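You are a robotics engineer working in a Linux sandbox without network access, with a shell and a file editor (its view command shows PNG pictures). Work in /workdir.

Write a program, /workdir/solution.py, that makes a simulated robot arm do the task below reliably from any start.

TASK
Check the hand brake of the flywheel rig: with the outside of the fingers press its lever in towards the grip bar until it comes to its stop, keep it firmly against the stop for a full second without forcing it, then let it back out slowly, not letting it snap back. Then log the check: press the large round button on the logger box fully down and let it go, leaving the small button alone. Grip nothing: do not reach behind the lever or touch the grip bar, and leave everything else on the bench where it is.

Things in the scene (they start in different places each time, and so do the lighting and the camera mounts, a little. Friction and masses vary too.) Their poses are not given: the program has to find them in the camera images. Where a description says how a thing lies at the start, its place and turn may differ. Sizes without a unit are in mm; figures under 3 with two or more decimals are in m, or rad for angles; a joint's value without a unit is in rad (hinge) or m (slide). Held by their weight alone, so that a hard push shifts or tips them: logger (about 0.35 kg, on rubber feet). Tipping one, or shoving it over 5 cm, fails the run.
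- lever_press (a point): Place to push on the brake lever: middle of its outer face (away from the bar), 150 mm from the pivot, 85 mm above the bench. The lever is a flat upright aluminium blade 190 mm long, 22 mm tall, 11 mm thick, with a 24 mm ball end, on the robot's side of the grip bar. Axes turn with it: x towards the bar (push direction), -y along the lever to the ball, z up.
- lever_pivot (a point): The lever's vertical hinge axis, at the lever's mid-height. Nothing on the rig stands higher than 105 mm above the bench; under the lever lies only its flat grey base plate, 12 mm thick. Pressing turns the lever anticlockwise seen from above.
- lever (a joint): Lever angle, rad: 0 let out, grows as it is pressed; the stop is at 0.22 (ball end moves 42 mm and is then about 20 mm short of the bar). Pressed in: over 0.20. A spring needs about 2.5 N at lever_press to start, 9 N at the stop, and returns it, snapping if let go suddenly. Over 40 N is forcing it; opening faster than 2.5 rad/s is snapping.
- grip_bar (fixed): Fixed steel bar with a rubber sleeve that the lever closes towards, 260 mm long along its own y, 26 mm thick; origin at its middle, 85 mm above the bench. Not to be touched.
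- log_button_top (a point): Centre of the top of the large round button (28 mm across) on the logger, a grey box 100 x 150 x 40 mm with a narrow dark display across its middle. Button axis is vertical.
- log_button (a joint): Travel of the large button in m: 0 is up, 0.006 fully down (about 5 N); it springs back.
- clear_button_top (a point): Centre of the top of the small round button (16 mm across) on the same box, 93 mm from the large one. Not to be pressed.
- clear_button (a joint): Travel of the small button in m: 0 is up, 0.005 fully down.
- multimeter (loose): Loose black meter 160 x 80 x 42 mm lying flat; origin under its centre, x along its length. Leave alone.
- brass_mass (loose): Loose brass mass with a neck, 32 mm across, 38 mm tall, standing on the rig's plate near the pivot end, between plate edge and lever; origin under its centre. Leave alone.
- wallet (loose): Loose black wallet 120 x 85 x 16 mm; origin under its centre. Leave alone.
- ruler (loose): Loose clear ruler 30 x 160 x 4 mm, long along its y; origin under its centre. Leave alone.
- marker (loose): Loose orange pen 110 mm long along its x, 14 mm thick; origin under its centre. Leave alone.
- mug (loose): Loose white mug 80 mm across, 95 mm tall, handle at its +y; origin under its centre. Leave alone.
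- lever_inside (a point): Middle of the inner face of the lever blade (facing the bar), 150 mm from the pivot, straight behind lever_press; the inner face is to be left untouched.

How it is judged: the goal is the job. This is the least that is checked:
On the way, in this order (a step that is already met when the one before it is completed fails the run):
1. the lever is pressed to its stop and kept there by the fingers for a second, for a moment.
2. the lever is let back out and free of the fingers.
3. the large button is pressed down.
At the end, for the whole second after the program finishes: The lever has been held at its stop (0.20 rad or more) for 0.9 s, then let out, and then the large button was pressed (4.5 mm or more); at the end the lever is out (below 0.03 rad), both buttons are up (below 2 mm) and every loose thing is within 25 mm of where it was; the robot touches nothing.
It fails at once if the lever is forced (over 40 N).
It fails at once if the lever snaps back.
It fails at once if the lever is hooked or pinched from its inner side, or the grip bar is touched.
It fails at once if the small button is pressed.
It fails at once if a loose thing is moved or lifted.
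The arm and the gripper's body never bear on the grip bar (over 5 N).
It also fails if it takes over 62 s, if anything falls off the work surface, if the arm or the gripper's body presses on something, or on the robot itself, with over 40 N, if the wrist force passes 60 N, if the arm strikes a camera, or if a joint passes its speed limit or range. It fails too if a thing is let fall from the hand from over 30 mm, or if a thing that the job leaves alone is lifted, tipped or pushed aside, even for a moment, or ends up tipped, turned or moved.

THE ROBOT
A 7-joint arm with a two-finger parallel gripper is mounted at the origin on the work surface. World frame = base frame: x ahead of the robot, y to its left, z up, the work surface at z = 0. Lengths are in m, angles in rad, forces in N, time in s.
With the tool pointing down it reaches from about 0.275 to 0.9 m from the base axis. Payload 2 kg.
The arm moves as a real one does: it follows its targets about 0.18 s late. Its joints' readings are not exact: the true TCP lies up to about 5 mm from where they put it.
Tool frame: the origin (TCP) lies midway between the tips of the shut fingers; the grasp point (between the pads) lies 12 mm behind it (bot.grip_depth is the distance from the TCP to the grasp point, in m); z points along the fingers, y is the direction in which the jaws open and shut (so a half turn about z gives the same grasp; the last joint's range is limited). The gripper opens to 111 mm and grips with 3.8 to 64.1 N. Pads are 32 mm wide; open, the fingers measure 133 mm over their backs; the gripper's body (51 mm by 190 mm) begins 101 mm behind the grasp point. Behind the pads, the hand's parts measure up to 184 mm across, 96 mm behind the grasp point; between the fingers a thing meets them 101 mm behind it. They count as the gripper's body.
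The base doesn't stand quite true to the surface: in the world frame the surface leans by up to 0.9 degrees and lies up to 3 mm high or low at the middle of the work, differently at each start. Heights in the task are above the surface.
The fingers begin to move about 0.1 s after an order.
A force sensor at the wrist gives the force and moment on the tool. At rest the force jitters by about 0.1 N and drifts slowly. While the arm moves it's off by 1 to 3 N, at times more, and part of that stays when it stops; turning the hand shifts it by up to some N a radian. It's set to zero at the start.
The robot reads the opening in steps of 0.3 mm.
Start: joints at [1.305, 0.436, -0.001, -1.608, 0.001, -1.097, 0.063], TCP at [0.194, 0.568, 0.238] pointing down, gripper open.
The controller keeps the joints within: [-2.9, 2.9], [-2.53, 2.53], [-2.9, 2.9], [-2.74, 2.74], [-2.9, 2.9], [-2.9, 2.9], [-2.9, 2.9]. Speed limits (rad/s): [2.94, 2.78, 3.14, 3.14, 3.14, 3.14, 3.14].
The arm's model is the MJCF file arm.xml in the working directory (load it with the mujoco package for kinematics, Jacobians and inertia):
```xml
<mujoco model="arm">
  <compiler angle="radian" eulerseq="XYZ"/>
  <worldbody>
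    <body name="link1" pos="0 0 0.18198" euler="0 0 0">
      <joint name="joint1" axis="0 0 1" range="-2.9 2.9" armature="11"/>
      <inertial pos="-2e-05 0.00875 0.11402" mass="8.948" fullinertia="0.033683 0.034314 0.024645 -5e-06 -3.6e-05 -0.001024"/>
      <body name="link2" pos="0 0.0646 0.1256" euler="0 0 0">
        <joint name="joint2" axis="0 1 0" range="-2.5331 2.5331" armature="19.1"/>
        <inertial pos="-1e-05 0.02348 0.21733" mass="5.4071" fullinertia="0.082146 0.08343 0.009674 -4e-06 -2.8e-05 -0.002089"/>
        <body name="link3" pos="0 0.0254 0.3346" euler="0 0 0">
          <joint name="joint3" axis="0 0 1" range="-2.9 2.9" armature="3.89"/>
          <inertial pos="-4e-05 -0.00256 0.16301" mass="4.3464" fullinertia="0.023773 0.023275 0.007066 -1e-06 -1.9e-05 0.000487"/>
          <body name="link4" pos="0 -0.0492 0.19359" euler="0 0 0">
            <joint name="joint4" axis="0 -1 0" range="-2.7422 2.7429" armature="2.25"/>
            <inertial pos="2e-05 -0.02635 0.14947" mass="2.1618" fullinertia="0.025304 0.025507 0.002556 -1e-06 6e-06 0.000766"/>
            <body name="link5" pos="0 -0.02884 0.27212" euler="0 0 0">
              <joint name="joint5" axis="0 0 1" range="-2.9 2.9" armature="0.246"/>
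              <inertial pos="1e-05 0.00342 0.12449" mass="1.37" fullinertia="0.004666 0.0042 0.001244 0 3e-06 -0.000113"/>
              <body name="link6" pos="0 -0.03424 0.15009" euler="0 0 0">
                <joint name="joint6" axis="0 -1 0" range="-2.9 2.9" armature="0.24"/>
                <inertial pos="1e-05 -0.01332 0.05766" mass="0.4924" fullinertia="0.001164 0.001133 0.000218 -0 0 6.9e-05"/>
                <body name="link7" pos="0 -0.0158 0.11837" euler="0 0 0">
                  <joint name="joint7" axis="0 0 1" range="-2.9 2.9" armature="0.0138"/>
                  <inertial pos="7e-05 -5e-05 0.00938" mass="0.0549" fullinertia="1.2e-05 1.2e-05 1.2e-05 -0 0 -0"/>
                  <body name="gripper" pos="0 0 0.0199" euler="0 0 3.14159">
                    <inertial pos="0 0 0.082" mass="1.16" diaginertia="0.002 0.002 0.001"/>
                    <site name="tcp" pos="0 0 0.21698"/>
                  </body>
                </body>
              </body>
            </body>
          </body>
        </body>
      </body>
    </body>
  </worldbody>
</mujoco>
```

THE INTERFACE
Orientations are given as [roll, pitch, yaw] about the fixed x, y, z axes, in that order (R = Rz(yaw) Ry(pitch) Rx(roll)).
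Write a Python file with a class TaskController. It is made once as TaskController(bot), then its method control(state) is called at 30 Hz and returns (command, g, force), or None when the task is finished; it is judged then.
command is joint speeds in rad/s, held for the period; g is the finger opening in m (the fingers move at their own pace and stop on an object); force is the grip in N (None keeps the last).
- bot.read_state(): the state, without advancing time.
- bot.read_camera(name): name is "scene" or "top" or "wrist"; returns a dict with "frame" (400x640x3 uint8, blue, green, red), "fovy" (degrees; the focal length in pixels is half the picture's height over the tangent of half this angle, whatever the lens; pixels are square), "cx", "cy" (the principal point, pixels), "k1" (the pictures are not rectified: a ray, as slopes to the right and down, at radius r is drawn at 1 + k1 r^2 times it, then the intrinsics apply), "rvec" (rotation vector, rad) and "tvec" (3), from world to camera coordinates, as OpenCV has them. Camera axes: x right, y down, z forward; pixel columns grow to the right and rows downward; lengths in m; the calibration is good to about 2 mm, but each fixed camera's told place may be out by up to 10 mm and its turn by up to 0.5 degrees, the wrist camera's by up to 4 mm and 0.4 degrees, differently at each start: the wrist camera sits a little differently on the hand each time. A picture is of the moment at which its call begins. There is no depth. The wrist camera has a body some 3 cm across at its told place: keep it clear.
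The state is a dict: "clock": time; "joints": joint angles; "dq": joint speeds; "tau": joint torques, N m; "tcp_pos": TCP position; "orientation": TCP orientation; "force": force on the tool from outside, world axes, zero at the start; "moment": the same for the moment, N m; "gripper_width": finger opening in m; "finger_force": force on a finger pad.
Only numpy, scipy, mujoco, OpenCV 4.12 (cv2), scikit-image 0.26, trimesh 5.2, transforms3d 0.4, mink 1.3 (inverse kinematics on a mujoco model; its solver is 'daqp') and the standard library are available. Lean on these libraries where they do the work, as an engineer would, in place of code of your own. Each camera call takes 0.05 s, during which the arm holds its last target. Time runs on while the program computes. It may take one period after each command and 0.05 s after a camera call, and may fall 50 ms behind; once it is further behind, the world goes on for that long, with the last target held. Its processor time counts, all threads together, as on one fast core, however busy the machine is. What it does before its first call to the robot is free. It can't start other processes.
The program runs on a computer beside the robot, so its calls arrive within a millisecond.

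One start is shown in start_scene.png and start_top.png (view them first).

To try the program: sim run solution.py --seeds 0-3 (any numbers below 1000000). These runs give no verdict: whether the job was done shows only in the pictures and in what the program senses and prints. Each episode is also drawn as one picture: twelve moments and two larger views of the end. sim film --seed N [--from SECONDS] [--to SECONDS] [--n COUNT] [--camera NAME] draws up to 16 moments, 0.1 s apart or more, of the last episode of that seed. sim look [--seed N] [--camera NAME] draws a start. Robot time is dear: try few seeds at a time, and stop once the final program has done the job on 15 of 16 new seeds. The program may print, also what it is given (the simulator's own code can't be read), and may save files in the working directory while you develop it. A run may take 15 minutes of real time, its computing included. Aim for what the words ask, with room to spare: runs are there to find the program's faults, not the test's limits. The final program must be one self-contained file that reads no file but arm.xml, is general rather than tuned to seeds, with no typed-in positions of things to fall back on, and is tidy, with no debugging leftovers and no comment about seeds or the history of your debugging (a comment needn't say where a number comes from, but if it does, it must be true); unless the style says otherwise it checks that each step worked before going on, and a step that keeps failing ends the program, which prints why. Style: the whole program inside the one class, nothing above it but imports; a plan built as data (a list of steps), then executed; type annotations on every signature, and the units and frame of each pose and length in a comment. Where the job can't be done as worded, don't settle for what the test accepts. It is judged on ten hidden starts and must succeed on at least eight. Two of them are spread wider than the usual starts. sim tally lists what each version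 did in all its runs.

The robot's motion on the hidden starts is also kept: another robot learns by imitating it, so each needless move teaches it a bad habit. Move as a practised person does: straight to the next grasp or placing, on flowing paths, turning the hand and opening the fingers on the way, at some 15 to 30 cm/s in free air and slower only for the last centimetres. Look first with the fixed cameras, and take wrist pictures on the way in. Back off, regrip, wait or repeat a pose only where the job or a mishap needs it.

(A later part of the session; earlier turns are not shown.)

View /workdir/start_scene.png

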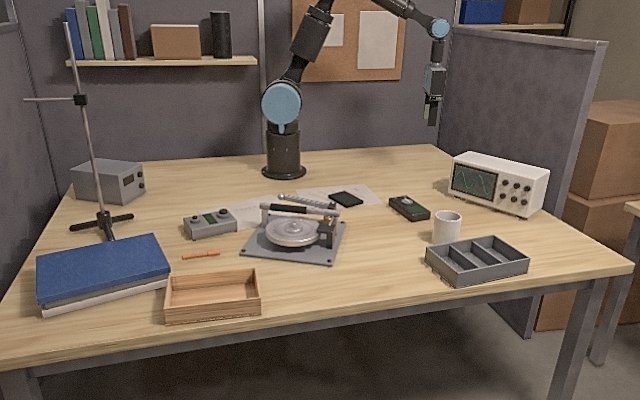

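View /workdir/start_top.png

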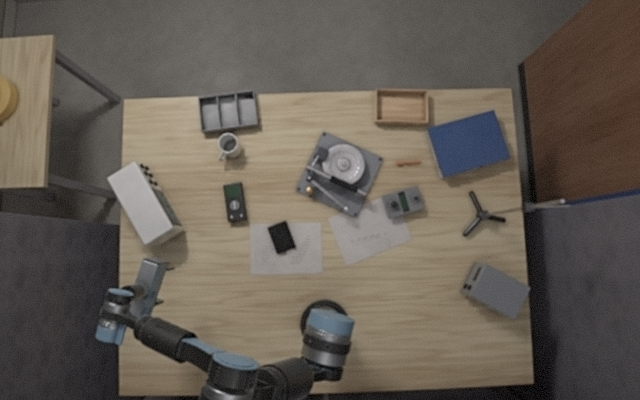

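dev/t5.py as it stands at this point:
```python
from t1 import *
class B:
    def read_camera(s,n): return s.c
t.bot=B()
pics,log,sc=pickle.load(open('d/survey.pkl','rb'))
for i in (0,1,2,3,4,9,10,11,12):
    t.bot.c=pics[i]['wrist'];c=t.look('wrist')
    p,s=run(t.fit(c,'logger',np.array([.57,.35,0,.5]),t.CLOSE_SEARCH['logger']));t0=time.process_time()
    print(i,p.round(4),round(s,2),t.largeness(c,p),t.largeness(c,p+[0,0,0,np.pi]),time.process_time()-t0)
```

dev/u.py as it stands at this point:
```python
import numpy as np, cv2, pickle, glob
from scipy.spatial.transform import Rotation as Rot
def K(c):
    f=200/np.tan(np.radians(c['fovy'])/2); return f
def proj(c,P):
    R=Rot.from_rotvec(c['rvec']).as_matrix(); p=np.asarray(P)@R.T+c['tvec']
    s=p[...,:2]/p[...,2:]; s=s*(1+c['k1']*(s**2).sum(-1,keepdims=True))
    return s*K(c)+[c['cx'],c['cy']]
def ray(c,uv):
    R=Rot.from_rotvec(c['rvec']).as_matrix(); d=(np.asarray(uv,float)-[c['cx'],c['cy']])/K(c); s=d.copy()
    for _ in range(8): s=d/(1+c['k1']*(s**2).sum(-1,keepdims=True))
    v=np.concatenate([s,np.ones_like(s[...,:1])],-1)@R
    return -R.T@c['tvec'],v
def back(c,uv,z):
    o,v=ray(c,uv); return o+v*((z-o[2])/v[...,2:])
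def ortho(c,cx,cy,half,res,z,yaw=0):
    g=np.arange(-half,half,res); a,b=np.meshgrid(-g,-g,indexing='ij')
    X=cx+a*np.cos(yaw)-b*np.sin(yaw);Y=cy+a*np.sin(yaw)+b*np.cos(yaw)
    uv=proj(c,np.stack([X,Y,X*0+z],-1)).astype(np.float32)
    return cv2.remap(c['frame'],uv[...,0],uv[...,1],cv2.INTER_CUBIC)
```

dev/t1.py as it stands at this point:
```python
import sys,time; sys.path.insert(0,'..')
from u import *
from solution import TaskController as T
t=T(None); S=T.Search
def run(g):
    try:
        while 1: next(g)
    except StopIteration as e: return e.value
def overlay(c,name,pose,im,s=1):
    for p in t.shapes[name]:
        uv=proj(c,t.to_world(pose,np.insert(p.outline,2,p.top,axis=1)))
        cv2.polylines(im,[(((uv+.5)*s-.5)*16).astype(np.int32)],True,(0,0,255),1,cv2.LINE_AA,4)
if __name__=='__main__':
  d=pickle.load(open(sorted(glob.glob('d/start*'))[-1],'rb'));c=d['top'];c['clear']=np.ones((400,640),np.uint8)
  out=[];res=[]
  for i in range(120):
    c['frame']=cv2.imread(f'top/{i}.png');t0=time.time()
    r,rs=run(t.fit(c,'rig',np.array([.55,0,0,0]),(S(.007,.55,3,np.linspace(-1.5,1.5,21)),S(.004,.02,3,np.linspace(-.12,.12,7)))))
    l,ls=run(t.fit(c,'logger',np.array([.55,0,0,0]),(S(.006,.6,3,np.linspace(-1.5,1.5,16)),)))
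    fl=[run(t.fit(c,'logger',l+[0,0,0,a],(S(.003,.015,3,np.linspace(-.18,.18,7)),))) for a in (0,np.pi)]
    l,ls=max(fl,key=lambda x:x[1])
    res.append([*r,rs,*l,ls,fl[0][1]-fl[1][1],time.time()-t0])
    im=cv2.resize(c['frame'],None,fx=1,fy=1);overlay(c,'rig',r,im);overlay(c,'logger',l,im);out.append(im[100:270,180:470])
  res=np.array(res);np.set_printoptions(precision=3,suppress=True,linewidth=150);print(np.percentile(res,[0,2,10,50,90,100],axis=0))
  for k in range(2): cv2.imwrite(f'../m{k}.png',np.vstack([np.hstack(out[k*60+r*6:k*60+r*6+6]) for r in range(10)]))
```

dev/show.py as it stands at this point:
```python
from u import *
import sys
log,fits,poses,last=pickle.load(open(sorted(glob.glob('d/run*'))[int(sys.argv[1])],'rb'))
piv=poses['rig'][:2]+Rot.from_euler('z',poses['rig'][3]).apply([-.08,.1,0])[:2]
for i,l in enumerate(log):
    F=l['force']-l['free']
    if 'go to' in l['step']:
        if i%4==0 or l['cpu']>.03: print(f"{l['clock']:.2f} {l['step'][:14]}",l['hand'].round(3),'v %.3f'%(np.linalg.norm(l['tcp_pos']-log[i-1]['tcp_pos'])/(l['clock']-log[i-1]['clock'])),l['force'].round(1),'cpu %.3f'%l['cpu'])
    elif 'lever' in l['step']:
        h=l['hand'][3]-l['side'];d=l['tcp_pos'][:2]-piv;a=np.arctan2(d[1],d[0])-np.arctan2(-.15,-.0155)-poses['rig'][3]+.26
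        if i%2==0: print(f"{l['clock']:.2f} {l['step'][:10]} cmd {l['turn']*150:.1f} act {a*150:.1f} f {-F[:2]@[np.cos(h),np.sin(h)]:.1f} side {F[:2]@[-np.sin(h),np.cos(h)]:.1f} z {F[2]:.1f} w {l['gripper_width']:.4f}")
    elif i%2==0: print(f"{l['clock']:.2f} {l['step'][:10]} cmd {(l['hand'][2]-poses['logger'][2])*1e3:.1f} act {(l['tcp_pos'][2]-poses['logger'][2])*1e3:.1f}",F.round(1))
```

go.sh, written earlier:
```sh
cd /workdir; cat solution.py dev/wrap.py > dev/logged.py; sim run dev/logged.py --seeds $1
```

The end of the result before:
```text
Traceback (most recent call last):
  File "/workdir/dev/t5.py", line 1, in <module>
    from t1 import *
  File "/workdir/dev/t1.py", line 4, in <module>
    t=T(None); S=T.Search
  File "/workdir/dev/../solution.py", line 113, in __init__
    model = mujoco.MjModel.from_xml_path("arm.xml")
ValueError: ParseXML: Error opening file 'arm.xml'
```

```bash
cd /workdir/dev; cp ../arm.xml .; python t5.py
```

```text
0 [ 0.5864  0.3387 -0.0061  0.5336] 0.49 0.39477285742759705 -0.3565700054168701 0.006240959999999962
1 [0.581  0.3437 0.0035 0.5471] 0.6 0.5334300398826599 -0.327989786863327 0.010386761000000355
2 [0.581  0.3436 0.0023 0.5447] 0.64 0.5710564851760864 -0.2917802333831787 0.005744308000000142
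3 [0.5812 0.3437 0.0017 0.5483] 0.65 0.673376202583313 -0.20454728603363037 0.010087932000000244
4 [0.5811 0.3432 0.005  0.5347] 0.67 0.43103474378585815 -0.16704446077346802 0.007361223000000194
9 [0.5794 0.3481 0.004  0.507 ] 0.32 0.0 -0.3682013154029846 0.008560129000000138
10 [0.5796 0.3481 0.0042 0.5306] 0.39 0.0 -0.3268609046936035 0.007665901000000197
11 [0.5805 0.3466 0.004  0.5389] 0.56 0.156988263130188 -0.4827926754951477 0.006153278999999845
12 [0.5801 0.3467 0.0045 0.5346] 0.43 0.0 -0.35996538400650024 0.007563381000000202
```

```bash
cd /workdir; cat > dev/summ.py <<'E'
from u import *
import sys; sys.path.insert(0,'..')
from t1 import t,overlay
n=int(sys.argv[1]);rows=[]
for f in sorted(glob.glob('d/run*'))[-n:]:
    log,fits,poses,last=pickle.load(open(f,'rb'))
    piv=t.to_world(poses['rig'],t.PIVOT)[:2]
    L=[l for l in log if 'lever' in l['step'] and 'go to' not in l['step']]
    T=np.array([l['clock'] for l in L]);F=np.array([l['force']-l['free'] for l in L]);h=np.array([l['hand'][3]-l['side'] for l in L])
    fp=-(F[:,0]*np.cos(h)+F[:,1]*np.sin(h));d=np.array([l['tcp_pos'][:2] for l in L])-piv
    a=(np.arctan2(d[:,1],d[:,0])-np.arctan2(-.15,-t.TOUCH_OFFSET)-poses['rig'][3]+.26+np.pi)%(2*np.pi)-np.pi;a*=150
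    i0=np.where((fp<1.5)&(np.arange(len(fp))<fp.argmax()))[0][-1];st=np.median(a[fp>13]);at=T[a>st-1]
    B=[l for l in log if 'button' in l['step'] and 'go to' not in l['step']]
    z=np.array([l['tcp_pos'][2]-poses['logger'][2] for l in B])*1e3;fz=np.array([(l['force']-l['free'])[2] for l in B]);j=np.where((fz<1.2)&(np.arange(len(fz))<fz.argmax()))[0][-1]
    dur={}
    for l in log: dur[l['step']]=dur.get(l['step'],0)+1/30
    print(f[-16:-4],f"lever touch {a[i0]:.1f} stop {st:.1f} at-stop {at[-1]-at[0]:.2f}s fmax {fp.max():.1f} |F| {np.linalg.norm(F,axis=1).max():.1f} open {-(np.diff(a)/np.diff(T)).min()/150:.2f}rad/s end {a[-1]:.1f} | btn touch {z[j]:.1f} low {z.min():.1f} f {fz.max():.1f} | qmax {np.abs([l['joints'] for l in log]).max(0).round(1)[[1,3,6]]}",' '.join('%.1f'%v for v in dur.values()))
    r=[]
    for pic,name,g,(p,s),_ in [[x for x in fits if x[1]==k][-1] for k in('rig','logger')]:
        im=pic['frame'].copy();overlay(pic,name,p,im);r.append(im[:300])
    r.append(last['frame'][:300]);rows.append(np.hstack(r))
for k in range(0,len(rows),6): cv2.imwrite(f'../m{k//6}.png',np.vstack(rows[k:k+6]))
E
bash dev/go.sh 0,53,78,47 ; cd dev; python summ.py 4
```

View /workdir/m0.png

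```text
seed 0: ran (16.53 s, 0.07 s of it while the program computed)
  peaks (forces smoothed over 0.04 s; joint_speed as a share of its limit): {'wrist_N': 37.2, 'joint_speed': 0.34}
  printed:
    0.00-0.00 rig [ 0.6872 -0.0822  0.     -0.4875] 0.81
    0.00-0.00 logger [ 0.4602 -0.2728  0.     -0.0468] 0.66
    2.37-2.55 rig [ 0.6795 -0.0784  0.0037 -0.4786] 0.47
    9.58-9.77 logger [ 0.451  -0.2783 -0.0092 -0.0126] 0.57
    largeness 0.56
    largeness -0.23
    Could not press the large button: it gave only 2.5 mm.
    12.40-12.58 logger [ 0.4545 -0.2716 -0.0009 -0.0264] 0.5
    largeness 0.17
    largeness -0.28
    Brake checked and logged.
    key 0.679_-0.078
seed 53: ran (13.58 s)
  peaks (forces smoothed over 0.04 s; joint_speed as a share of its limit): {'wrist_N': 18.53, 'joint_speed': 0.44}
  printed:
    0.00-0.00 rig [0.5573 0.1502 0.     0.8376] 0.75
    0.00-0.00 logger [ 0.4558 -0.2579  0.      0.3248] 0.62
    2.10-2.28 rig [0.5571 0.164  0.0017 0.8351] 0.32
    9.42-9.60 logger [ 0.4577 -0.2497 -0.0016  0.3433] 0.36
    largeness 0.31
    largeness -0.26
    Brake checked and logged.
    key 0.557_0.164
seed 78: ran (13.28 s)
  peaks (forces smoothed over 0.04 s; joint_speed as a share of its limit): {'wrist_N': 20.29, 'joint_speed': 0.23}
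  printed:
    0.00-0.00 rig [0.5571 0.1633 0.     0.4809] 0.75
    0.00-0.00 logger [ 0.4646  0.4073  0.     -0.1144] 0.62
    1.80-1.98 rig [ 5.518e-01  1.620e-01 -2.000e-04  4.968e-01] 0.35
    8.62-8.80 logger [ 0.4553  0.4068  0.0075 -0.1031] 0.76
    largeness 0.53
    largeness -0.23
    Brake checked and logged.
    key 0.552_0.162
seed 47: ran (13.22 s)
  peaks (forces smoothed over 0.04 s; joint_speed as a share of its limit): {'wrist_N': 20.1, 'joint_speed': 0.29}
  printed:
    0.00-0.00 rig [ 0.7095 -0.0164  0.     -0.7469] 0.82
    0.00-0.00 logger [ 0.3937 -0.2586  0.     -0.0963] 0.58
    2.13-2.32 rig [ 0.7004 -0.0275 -0.0021 -0.7529] 0.48
    9.08-9.27 logger [ 0.3826 -0.2707 -0.0049 -0.1106] 0.66
    largeness 0.47
    largeness -0.31
    Brake checked and logged.
    key 0.700_-0.027
seed 0 drawn, picture: /workdir/pics/film_10_0.png
seed 47 drawn, picture: /workdir/pics/film_10_47.png
seed 53 drawn, picture: /workdir/pics/film_10_53.png
seed 78 drawn, picture: /workdir/pics/film_10_78.png
4 run
_0.552_0.162 lever touch -7.4 stop 27.1 at-stop 1.63s fmax 15.3 |F| 20.7 open 0.22rad/s end -8.9 | btn touch 62.5 low 55.7 f 12.4 | qmax [0.7 2.2 1.8] 2.7 1.5 1.3 1.6 2.3 1.6 0.8
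_0.557_0.164 lever touch -0.0 stop 32.5 at-stop 1.77s fmax 14.7 |F| 18.0 open 0.27rad/s end -10.8 | btn touch 69.5 low 63.0 f 18.5 | qmax [0.5 2.1 2.2] 3.0 1.8 1.3 1.7 2.6 0.9 0.8
0.700_-0.027 lever touch -4.4 stop 30.8 at-stop 1.70s fmax 15.0 |F| 20.5 open 0.24rad/s end -10.1 | btn touch 68.9 low 62.2 f 19.9 | qmax [0.6 2.2 0.7] 3.1 1.7 1.3 1.6 2.3 1.0 0.8
0.679_-0.078 lever touch 1.4 stop 34.7 at-stop 1.73s fmax 15.1 |F| 19.8 open 0.26rad/s end -11.1 | btn touch 66.2 low 58.9 f 34.4 | qmax [0.6 2.  1.2] 3.2 2.1 1.3 1.7 3.3 2.5 0.8
```

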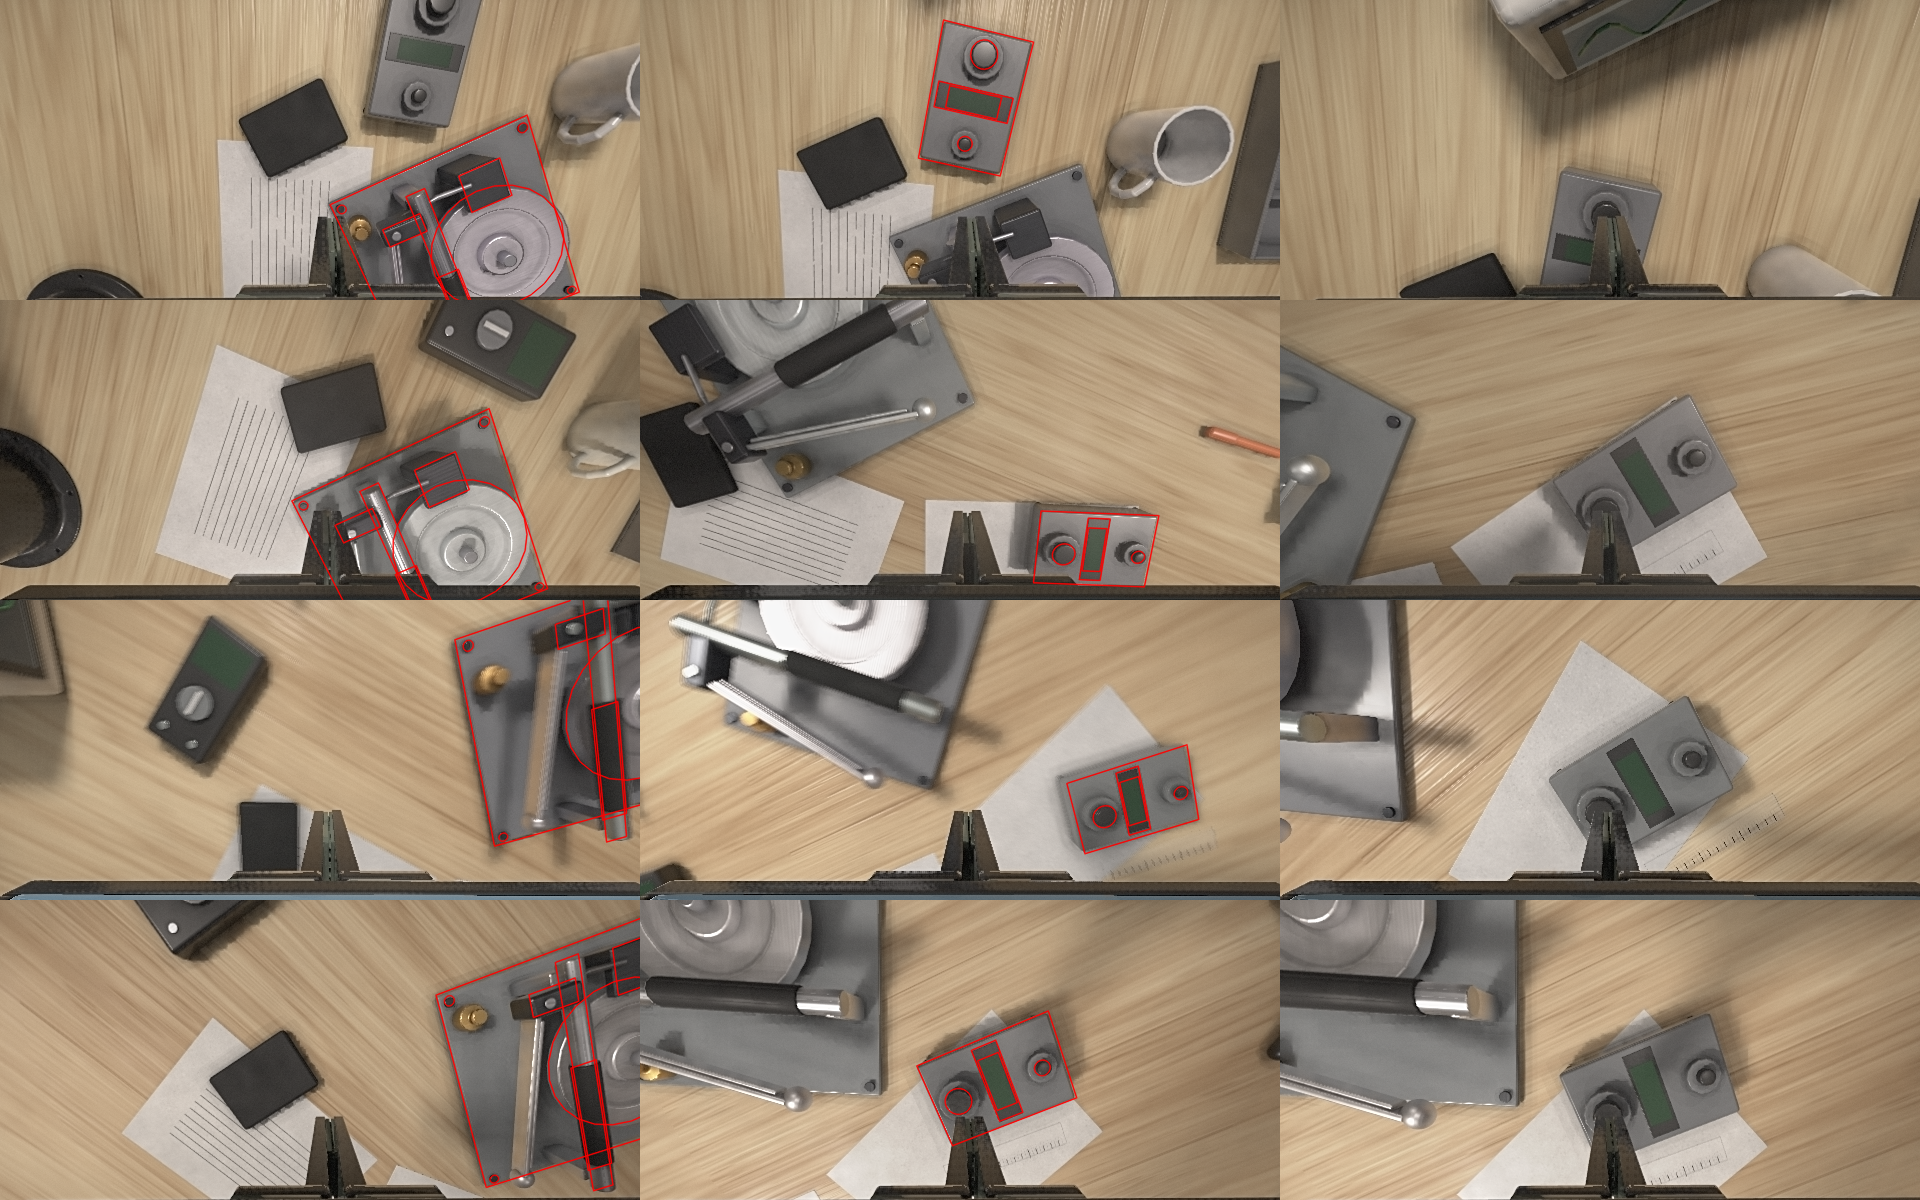

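```bash
cd /workdir/dev; cat > t6.py <<'E'
from t1 import *
np.set_printoptions(precision=1,suppress=True,linewidth=170)
class B:
    def read_camera(s,n): return s.c
t.bot=B()
base=t.shapes['logger']
for f in sorted(glob.glob('d/run*')):
    log,fits,poses,last=pickle.load(open(f,'rb'))
    Bt=[l for l in log if 'press the large' in l['step']];fz=np.array([(l['force']-l['free'])[2] for l in Bt]);low=min(l['tcp_pos'][2] for l in Bt)
    print(f[-16:],'touch',round(low*1e3+6.5,1),'rig z',round(poses['rig'][2]*1e3,1))
    for sh in (base,[t.box((-.05,.05),(-.075,.075),(0.004,.04),(80,85,92))]+base):
      t.shapes['logger']=sh
      for c in [x[0] for x in fits if x[1]=='logger'][1:]+[last]:
        t.bot.c=c;c=t.look('wrist');p,s=run(t.fit(c,'logger',poses['logger'],t.CLOSE_SEARCH['logger']));print('   ',t.to_world(p,t.BUTTON_TOP)*1e3,round(s,2),end='')
      print()
E
python t6.py; python show.py -1 | sed -n '/go to the larg/,$p' | sed -n '12,45p'
```

```text
_0.660_0.024.pkl touch 65.0 rig z 5.0
    [557.2 383.1  62.3] 0.62    [557.4 385.6  66.6] 0.37
    [557.3 383.3  62.4] 0.65    [559.2 382.2  59.1] 0.39
_0.552_0.162.pkl touch 69.7 rig z -0.2
    [460.  453.1  65.6] 0.76    [460.8 454.9  63.8] 0.35
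    [460.  453.1  65.6] 0.76    [460.6 452.1  61.4] 0.37
_0.557_0.164.pkl touch 67.8 rig z 1.7
    [ 442.2 -206.3   55.7] 0.36    [ 445.3 -203.6   62.1] 0.56
    [ 443.4 -202.    61.8] 0.43    [ 444.1 -204.3   60.1] 0.57
0.700_-0.027.pkl touch 63.8 rig z -2.1
    [ 387.4 -224.9   52.3] 0.66    [ 393.8 -220.6   57.8] 0.52
    [ 393.3 -220.3   61.1] 0.54    [ 392.5 -220.7   55.7] 0.52
0.679_-0.078.pkl touch 64.5 rig z 3.7
    [ 451.6 -232.4   47.7] 0.57    [ 456.  -225.    57.6] 0.5    [ 455.6 -225.5   57.2] 0.52
    [ 454.3 -226.9   55.9] 0.55    [ 455.3 -225.1   56.6] 0.54    [ 454.1 -225.7   55.2] 0.54
10.13 go to the larg [ 0.454 -0.228  0.111 -0.416] v 0.276 [ 3.4 -5.3 -1. ] cpu 0.004
10.27 go to the larg [ 0.452 -0.231  0.088 -0.417] v 0.233 [ 2.  -6.  -0.5] cpu 0.003
10.40 go to the larg [ 0.452 -0.232  0.072 -0.417] v 0.183 [ 2.6 -5.1 -0. ] cpu 0.002
10.53 go to the larg [ 0.452 -0.232  0.062 -0.417] v 0.131 [ 3.6 -5.5  0.1] cpu 0.002
10.67 press the  cmd 60.4 act 70.4 [ 2.  -4.9  0.5]
10.73 press the  cmd 59.1 act 66.2 [ 1.7 -4.8 -0.1]
10.80 press the  cmd 57.8 act 63.7 [ 1.1 -3.7  2.6]
10.87 press the  cmd 56.4 act 62.1 [ 0.9 -2.6  3.7]
10.93 press the  cmd 56.1 act 60.8 [-0.2  1.9  2.3]
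11.00 press the  cmd 55.9 act 59.4 [-0.5  4.  10.4]
11.07 press the  cmd 55.9 act 58.9 [-2.4  6.9 34.2]
11.13 press the  cmd 56.4 act 58.9 [-3.5  7.3 34.3]
11.20 press the  cmd 59.6 act 58.9 [-3.5  7.4 34.4]
11.27 press the  cmd 65.4 act 58.9 [-3.6  7.5 34.3]
11.33 press the  cmd 72.7 act 59.3 [-0.8  4.5 14.3]
11.40 press the  cmd 80.9 act 61.1 [2.6 1.6 1.1]
11.47 press the  cmd 89.1 act 65.3 [ 1.5 -1.2 -1.9]
11.53 press the  cmd 96.5 act 71.8 [-0.5 -1.  -2.7]
11.60 press the  cmd 102.2 act 80.0 [-0.4 -0.7 -2. ]
11.67 press the  cmd 105.5 act 88.6 [ 0.  -1.3 -1.2]
11.73 press the  cmd 105.9 act 96.3 [ 0.8 -1.4 -1. ]
11.80 press the  cmd 105.9 act 102.0 [-0.  -0.7 -0.9]
11.87 press the  cmd 105.9 act 105.0 [-0.3 -0.9 -1.2]
12.00 go to the larg [ 0.452 -0.232  0.113 -0.417] v 0.009 [ 3.5 -5.3 -0.2] cpu 0.003
12.13 go to the larg [ 0.452 -0.232  0.133 -0.417] v 0.044 [ 3.4 -5.2 -1.2] cpu 0.000
12.27 go to the larg [ 0.452 -0.232  0.166 -0.417] v 0.146 [ 3.1 -4.8 -1.1] cpu 0.000
12.40 go to the larg [ 0.452 -0.232  0.178 -0.417] v 0.233 [ 2.3 -4.7 -1.5] cpu 0.034
12.48 go to the larg [ 0.452 -0.232  0.169 -0.417] v 0.244 [ 2.5 -4.2  1.5] cpu 0.032
12.55 go to the larg [ 0.452 -0.232  0.151 -0.417] v 0.140 [ 3.1 -4.6  3.9] cpu 0.037
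12.58 go to the larg [ 0.452 -0.231  0.143 -0.417] v 0.053 [ 3.3 -5.   3.3] cpu 0.016
12.72 go to the larg [ 0.454 -0.228  0.116 -0.417] v 0.232 [ 2.6 -6.1  0.5] cpu 0.004
12.85 go to the larg [ 0.455 -0.227  0.094 -0.417] v 0.225 [ 2.6 -5.2 -0.4] cpu 0.000
12.98 go to the larg [ 0.455 -0.226  0.079 -0.417] v 0.166 [ 3.3 -5.7  0. ] cpu 0.002
13.12 go to the larg [ 0.455 -0.225  0.07  -0.417] v 0.120 [ 2.8 -4.7 -0.2] cpu 0.002
```

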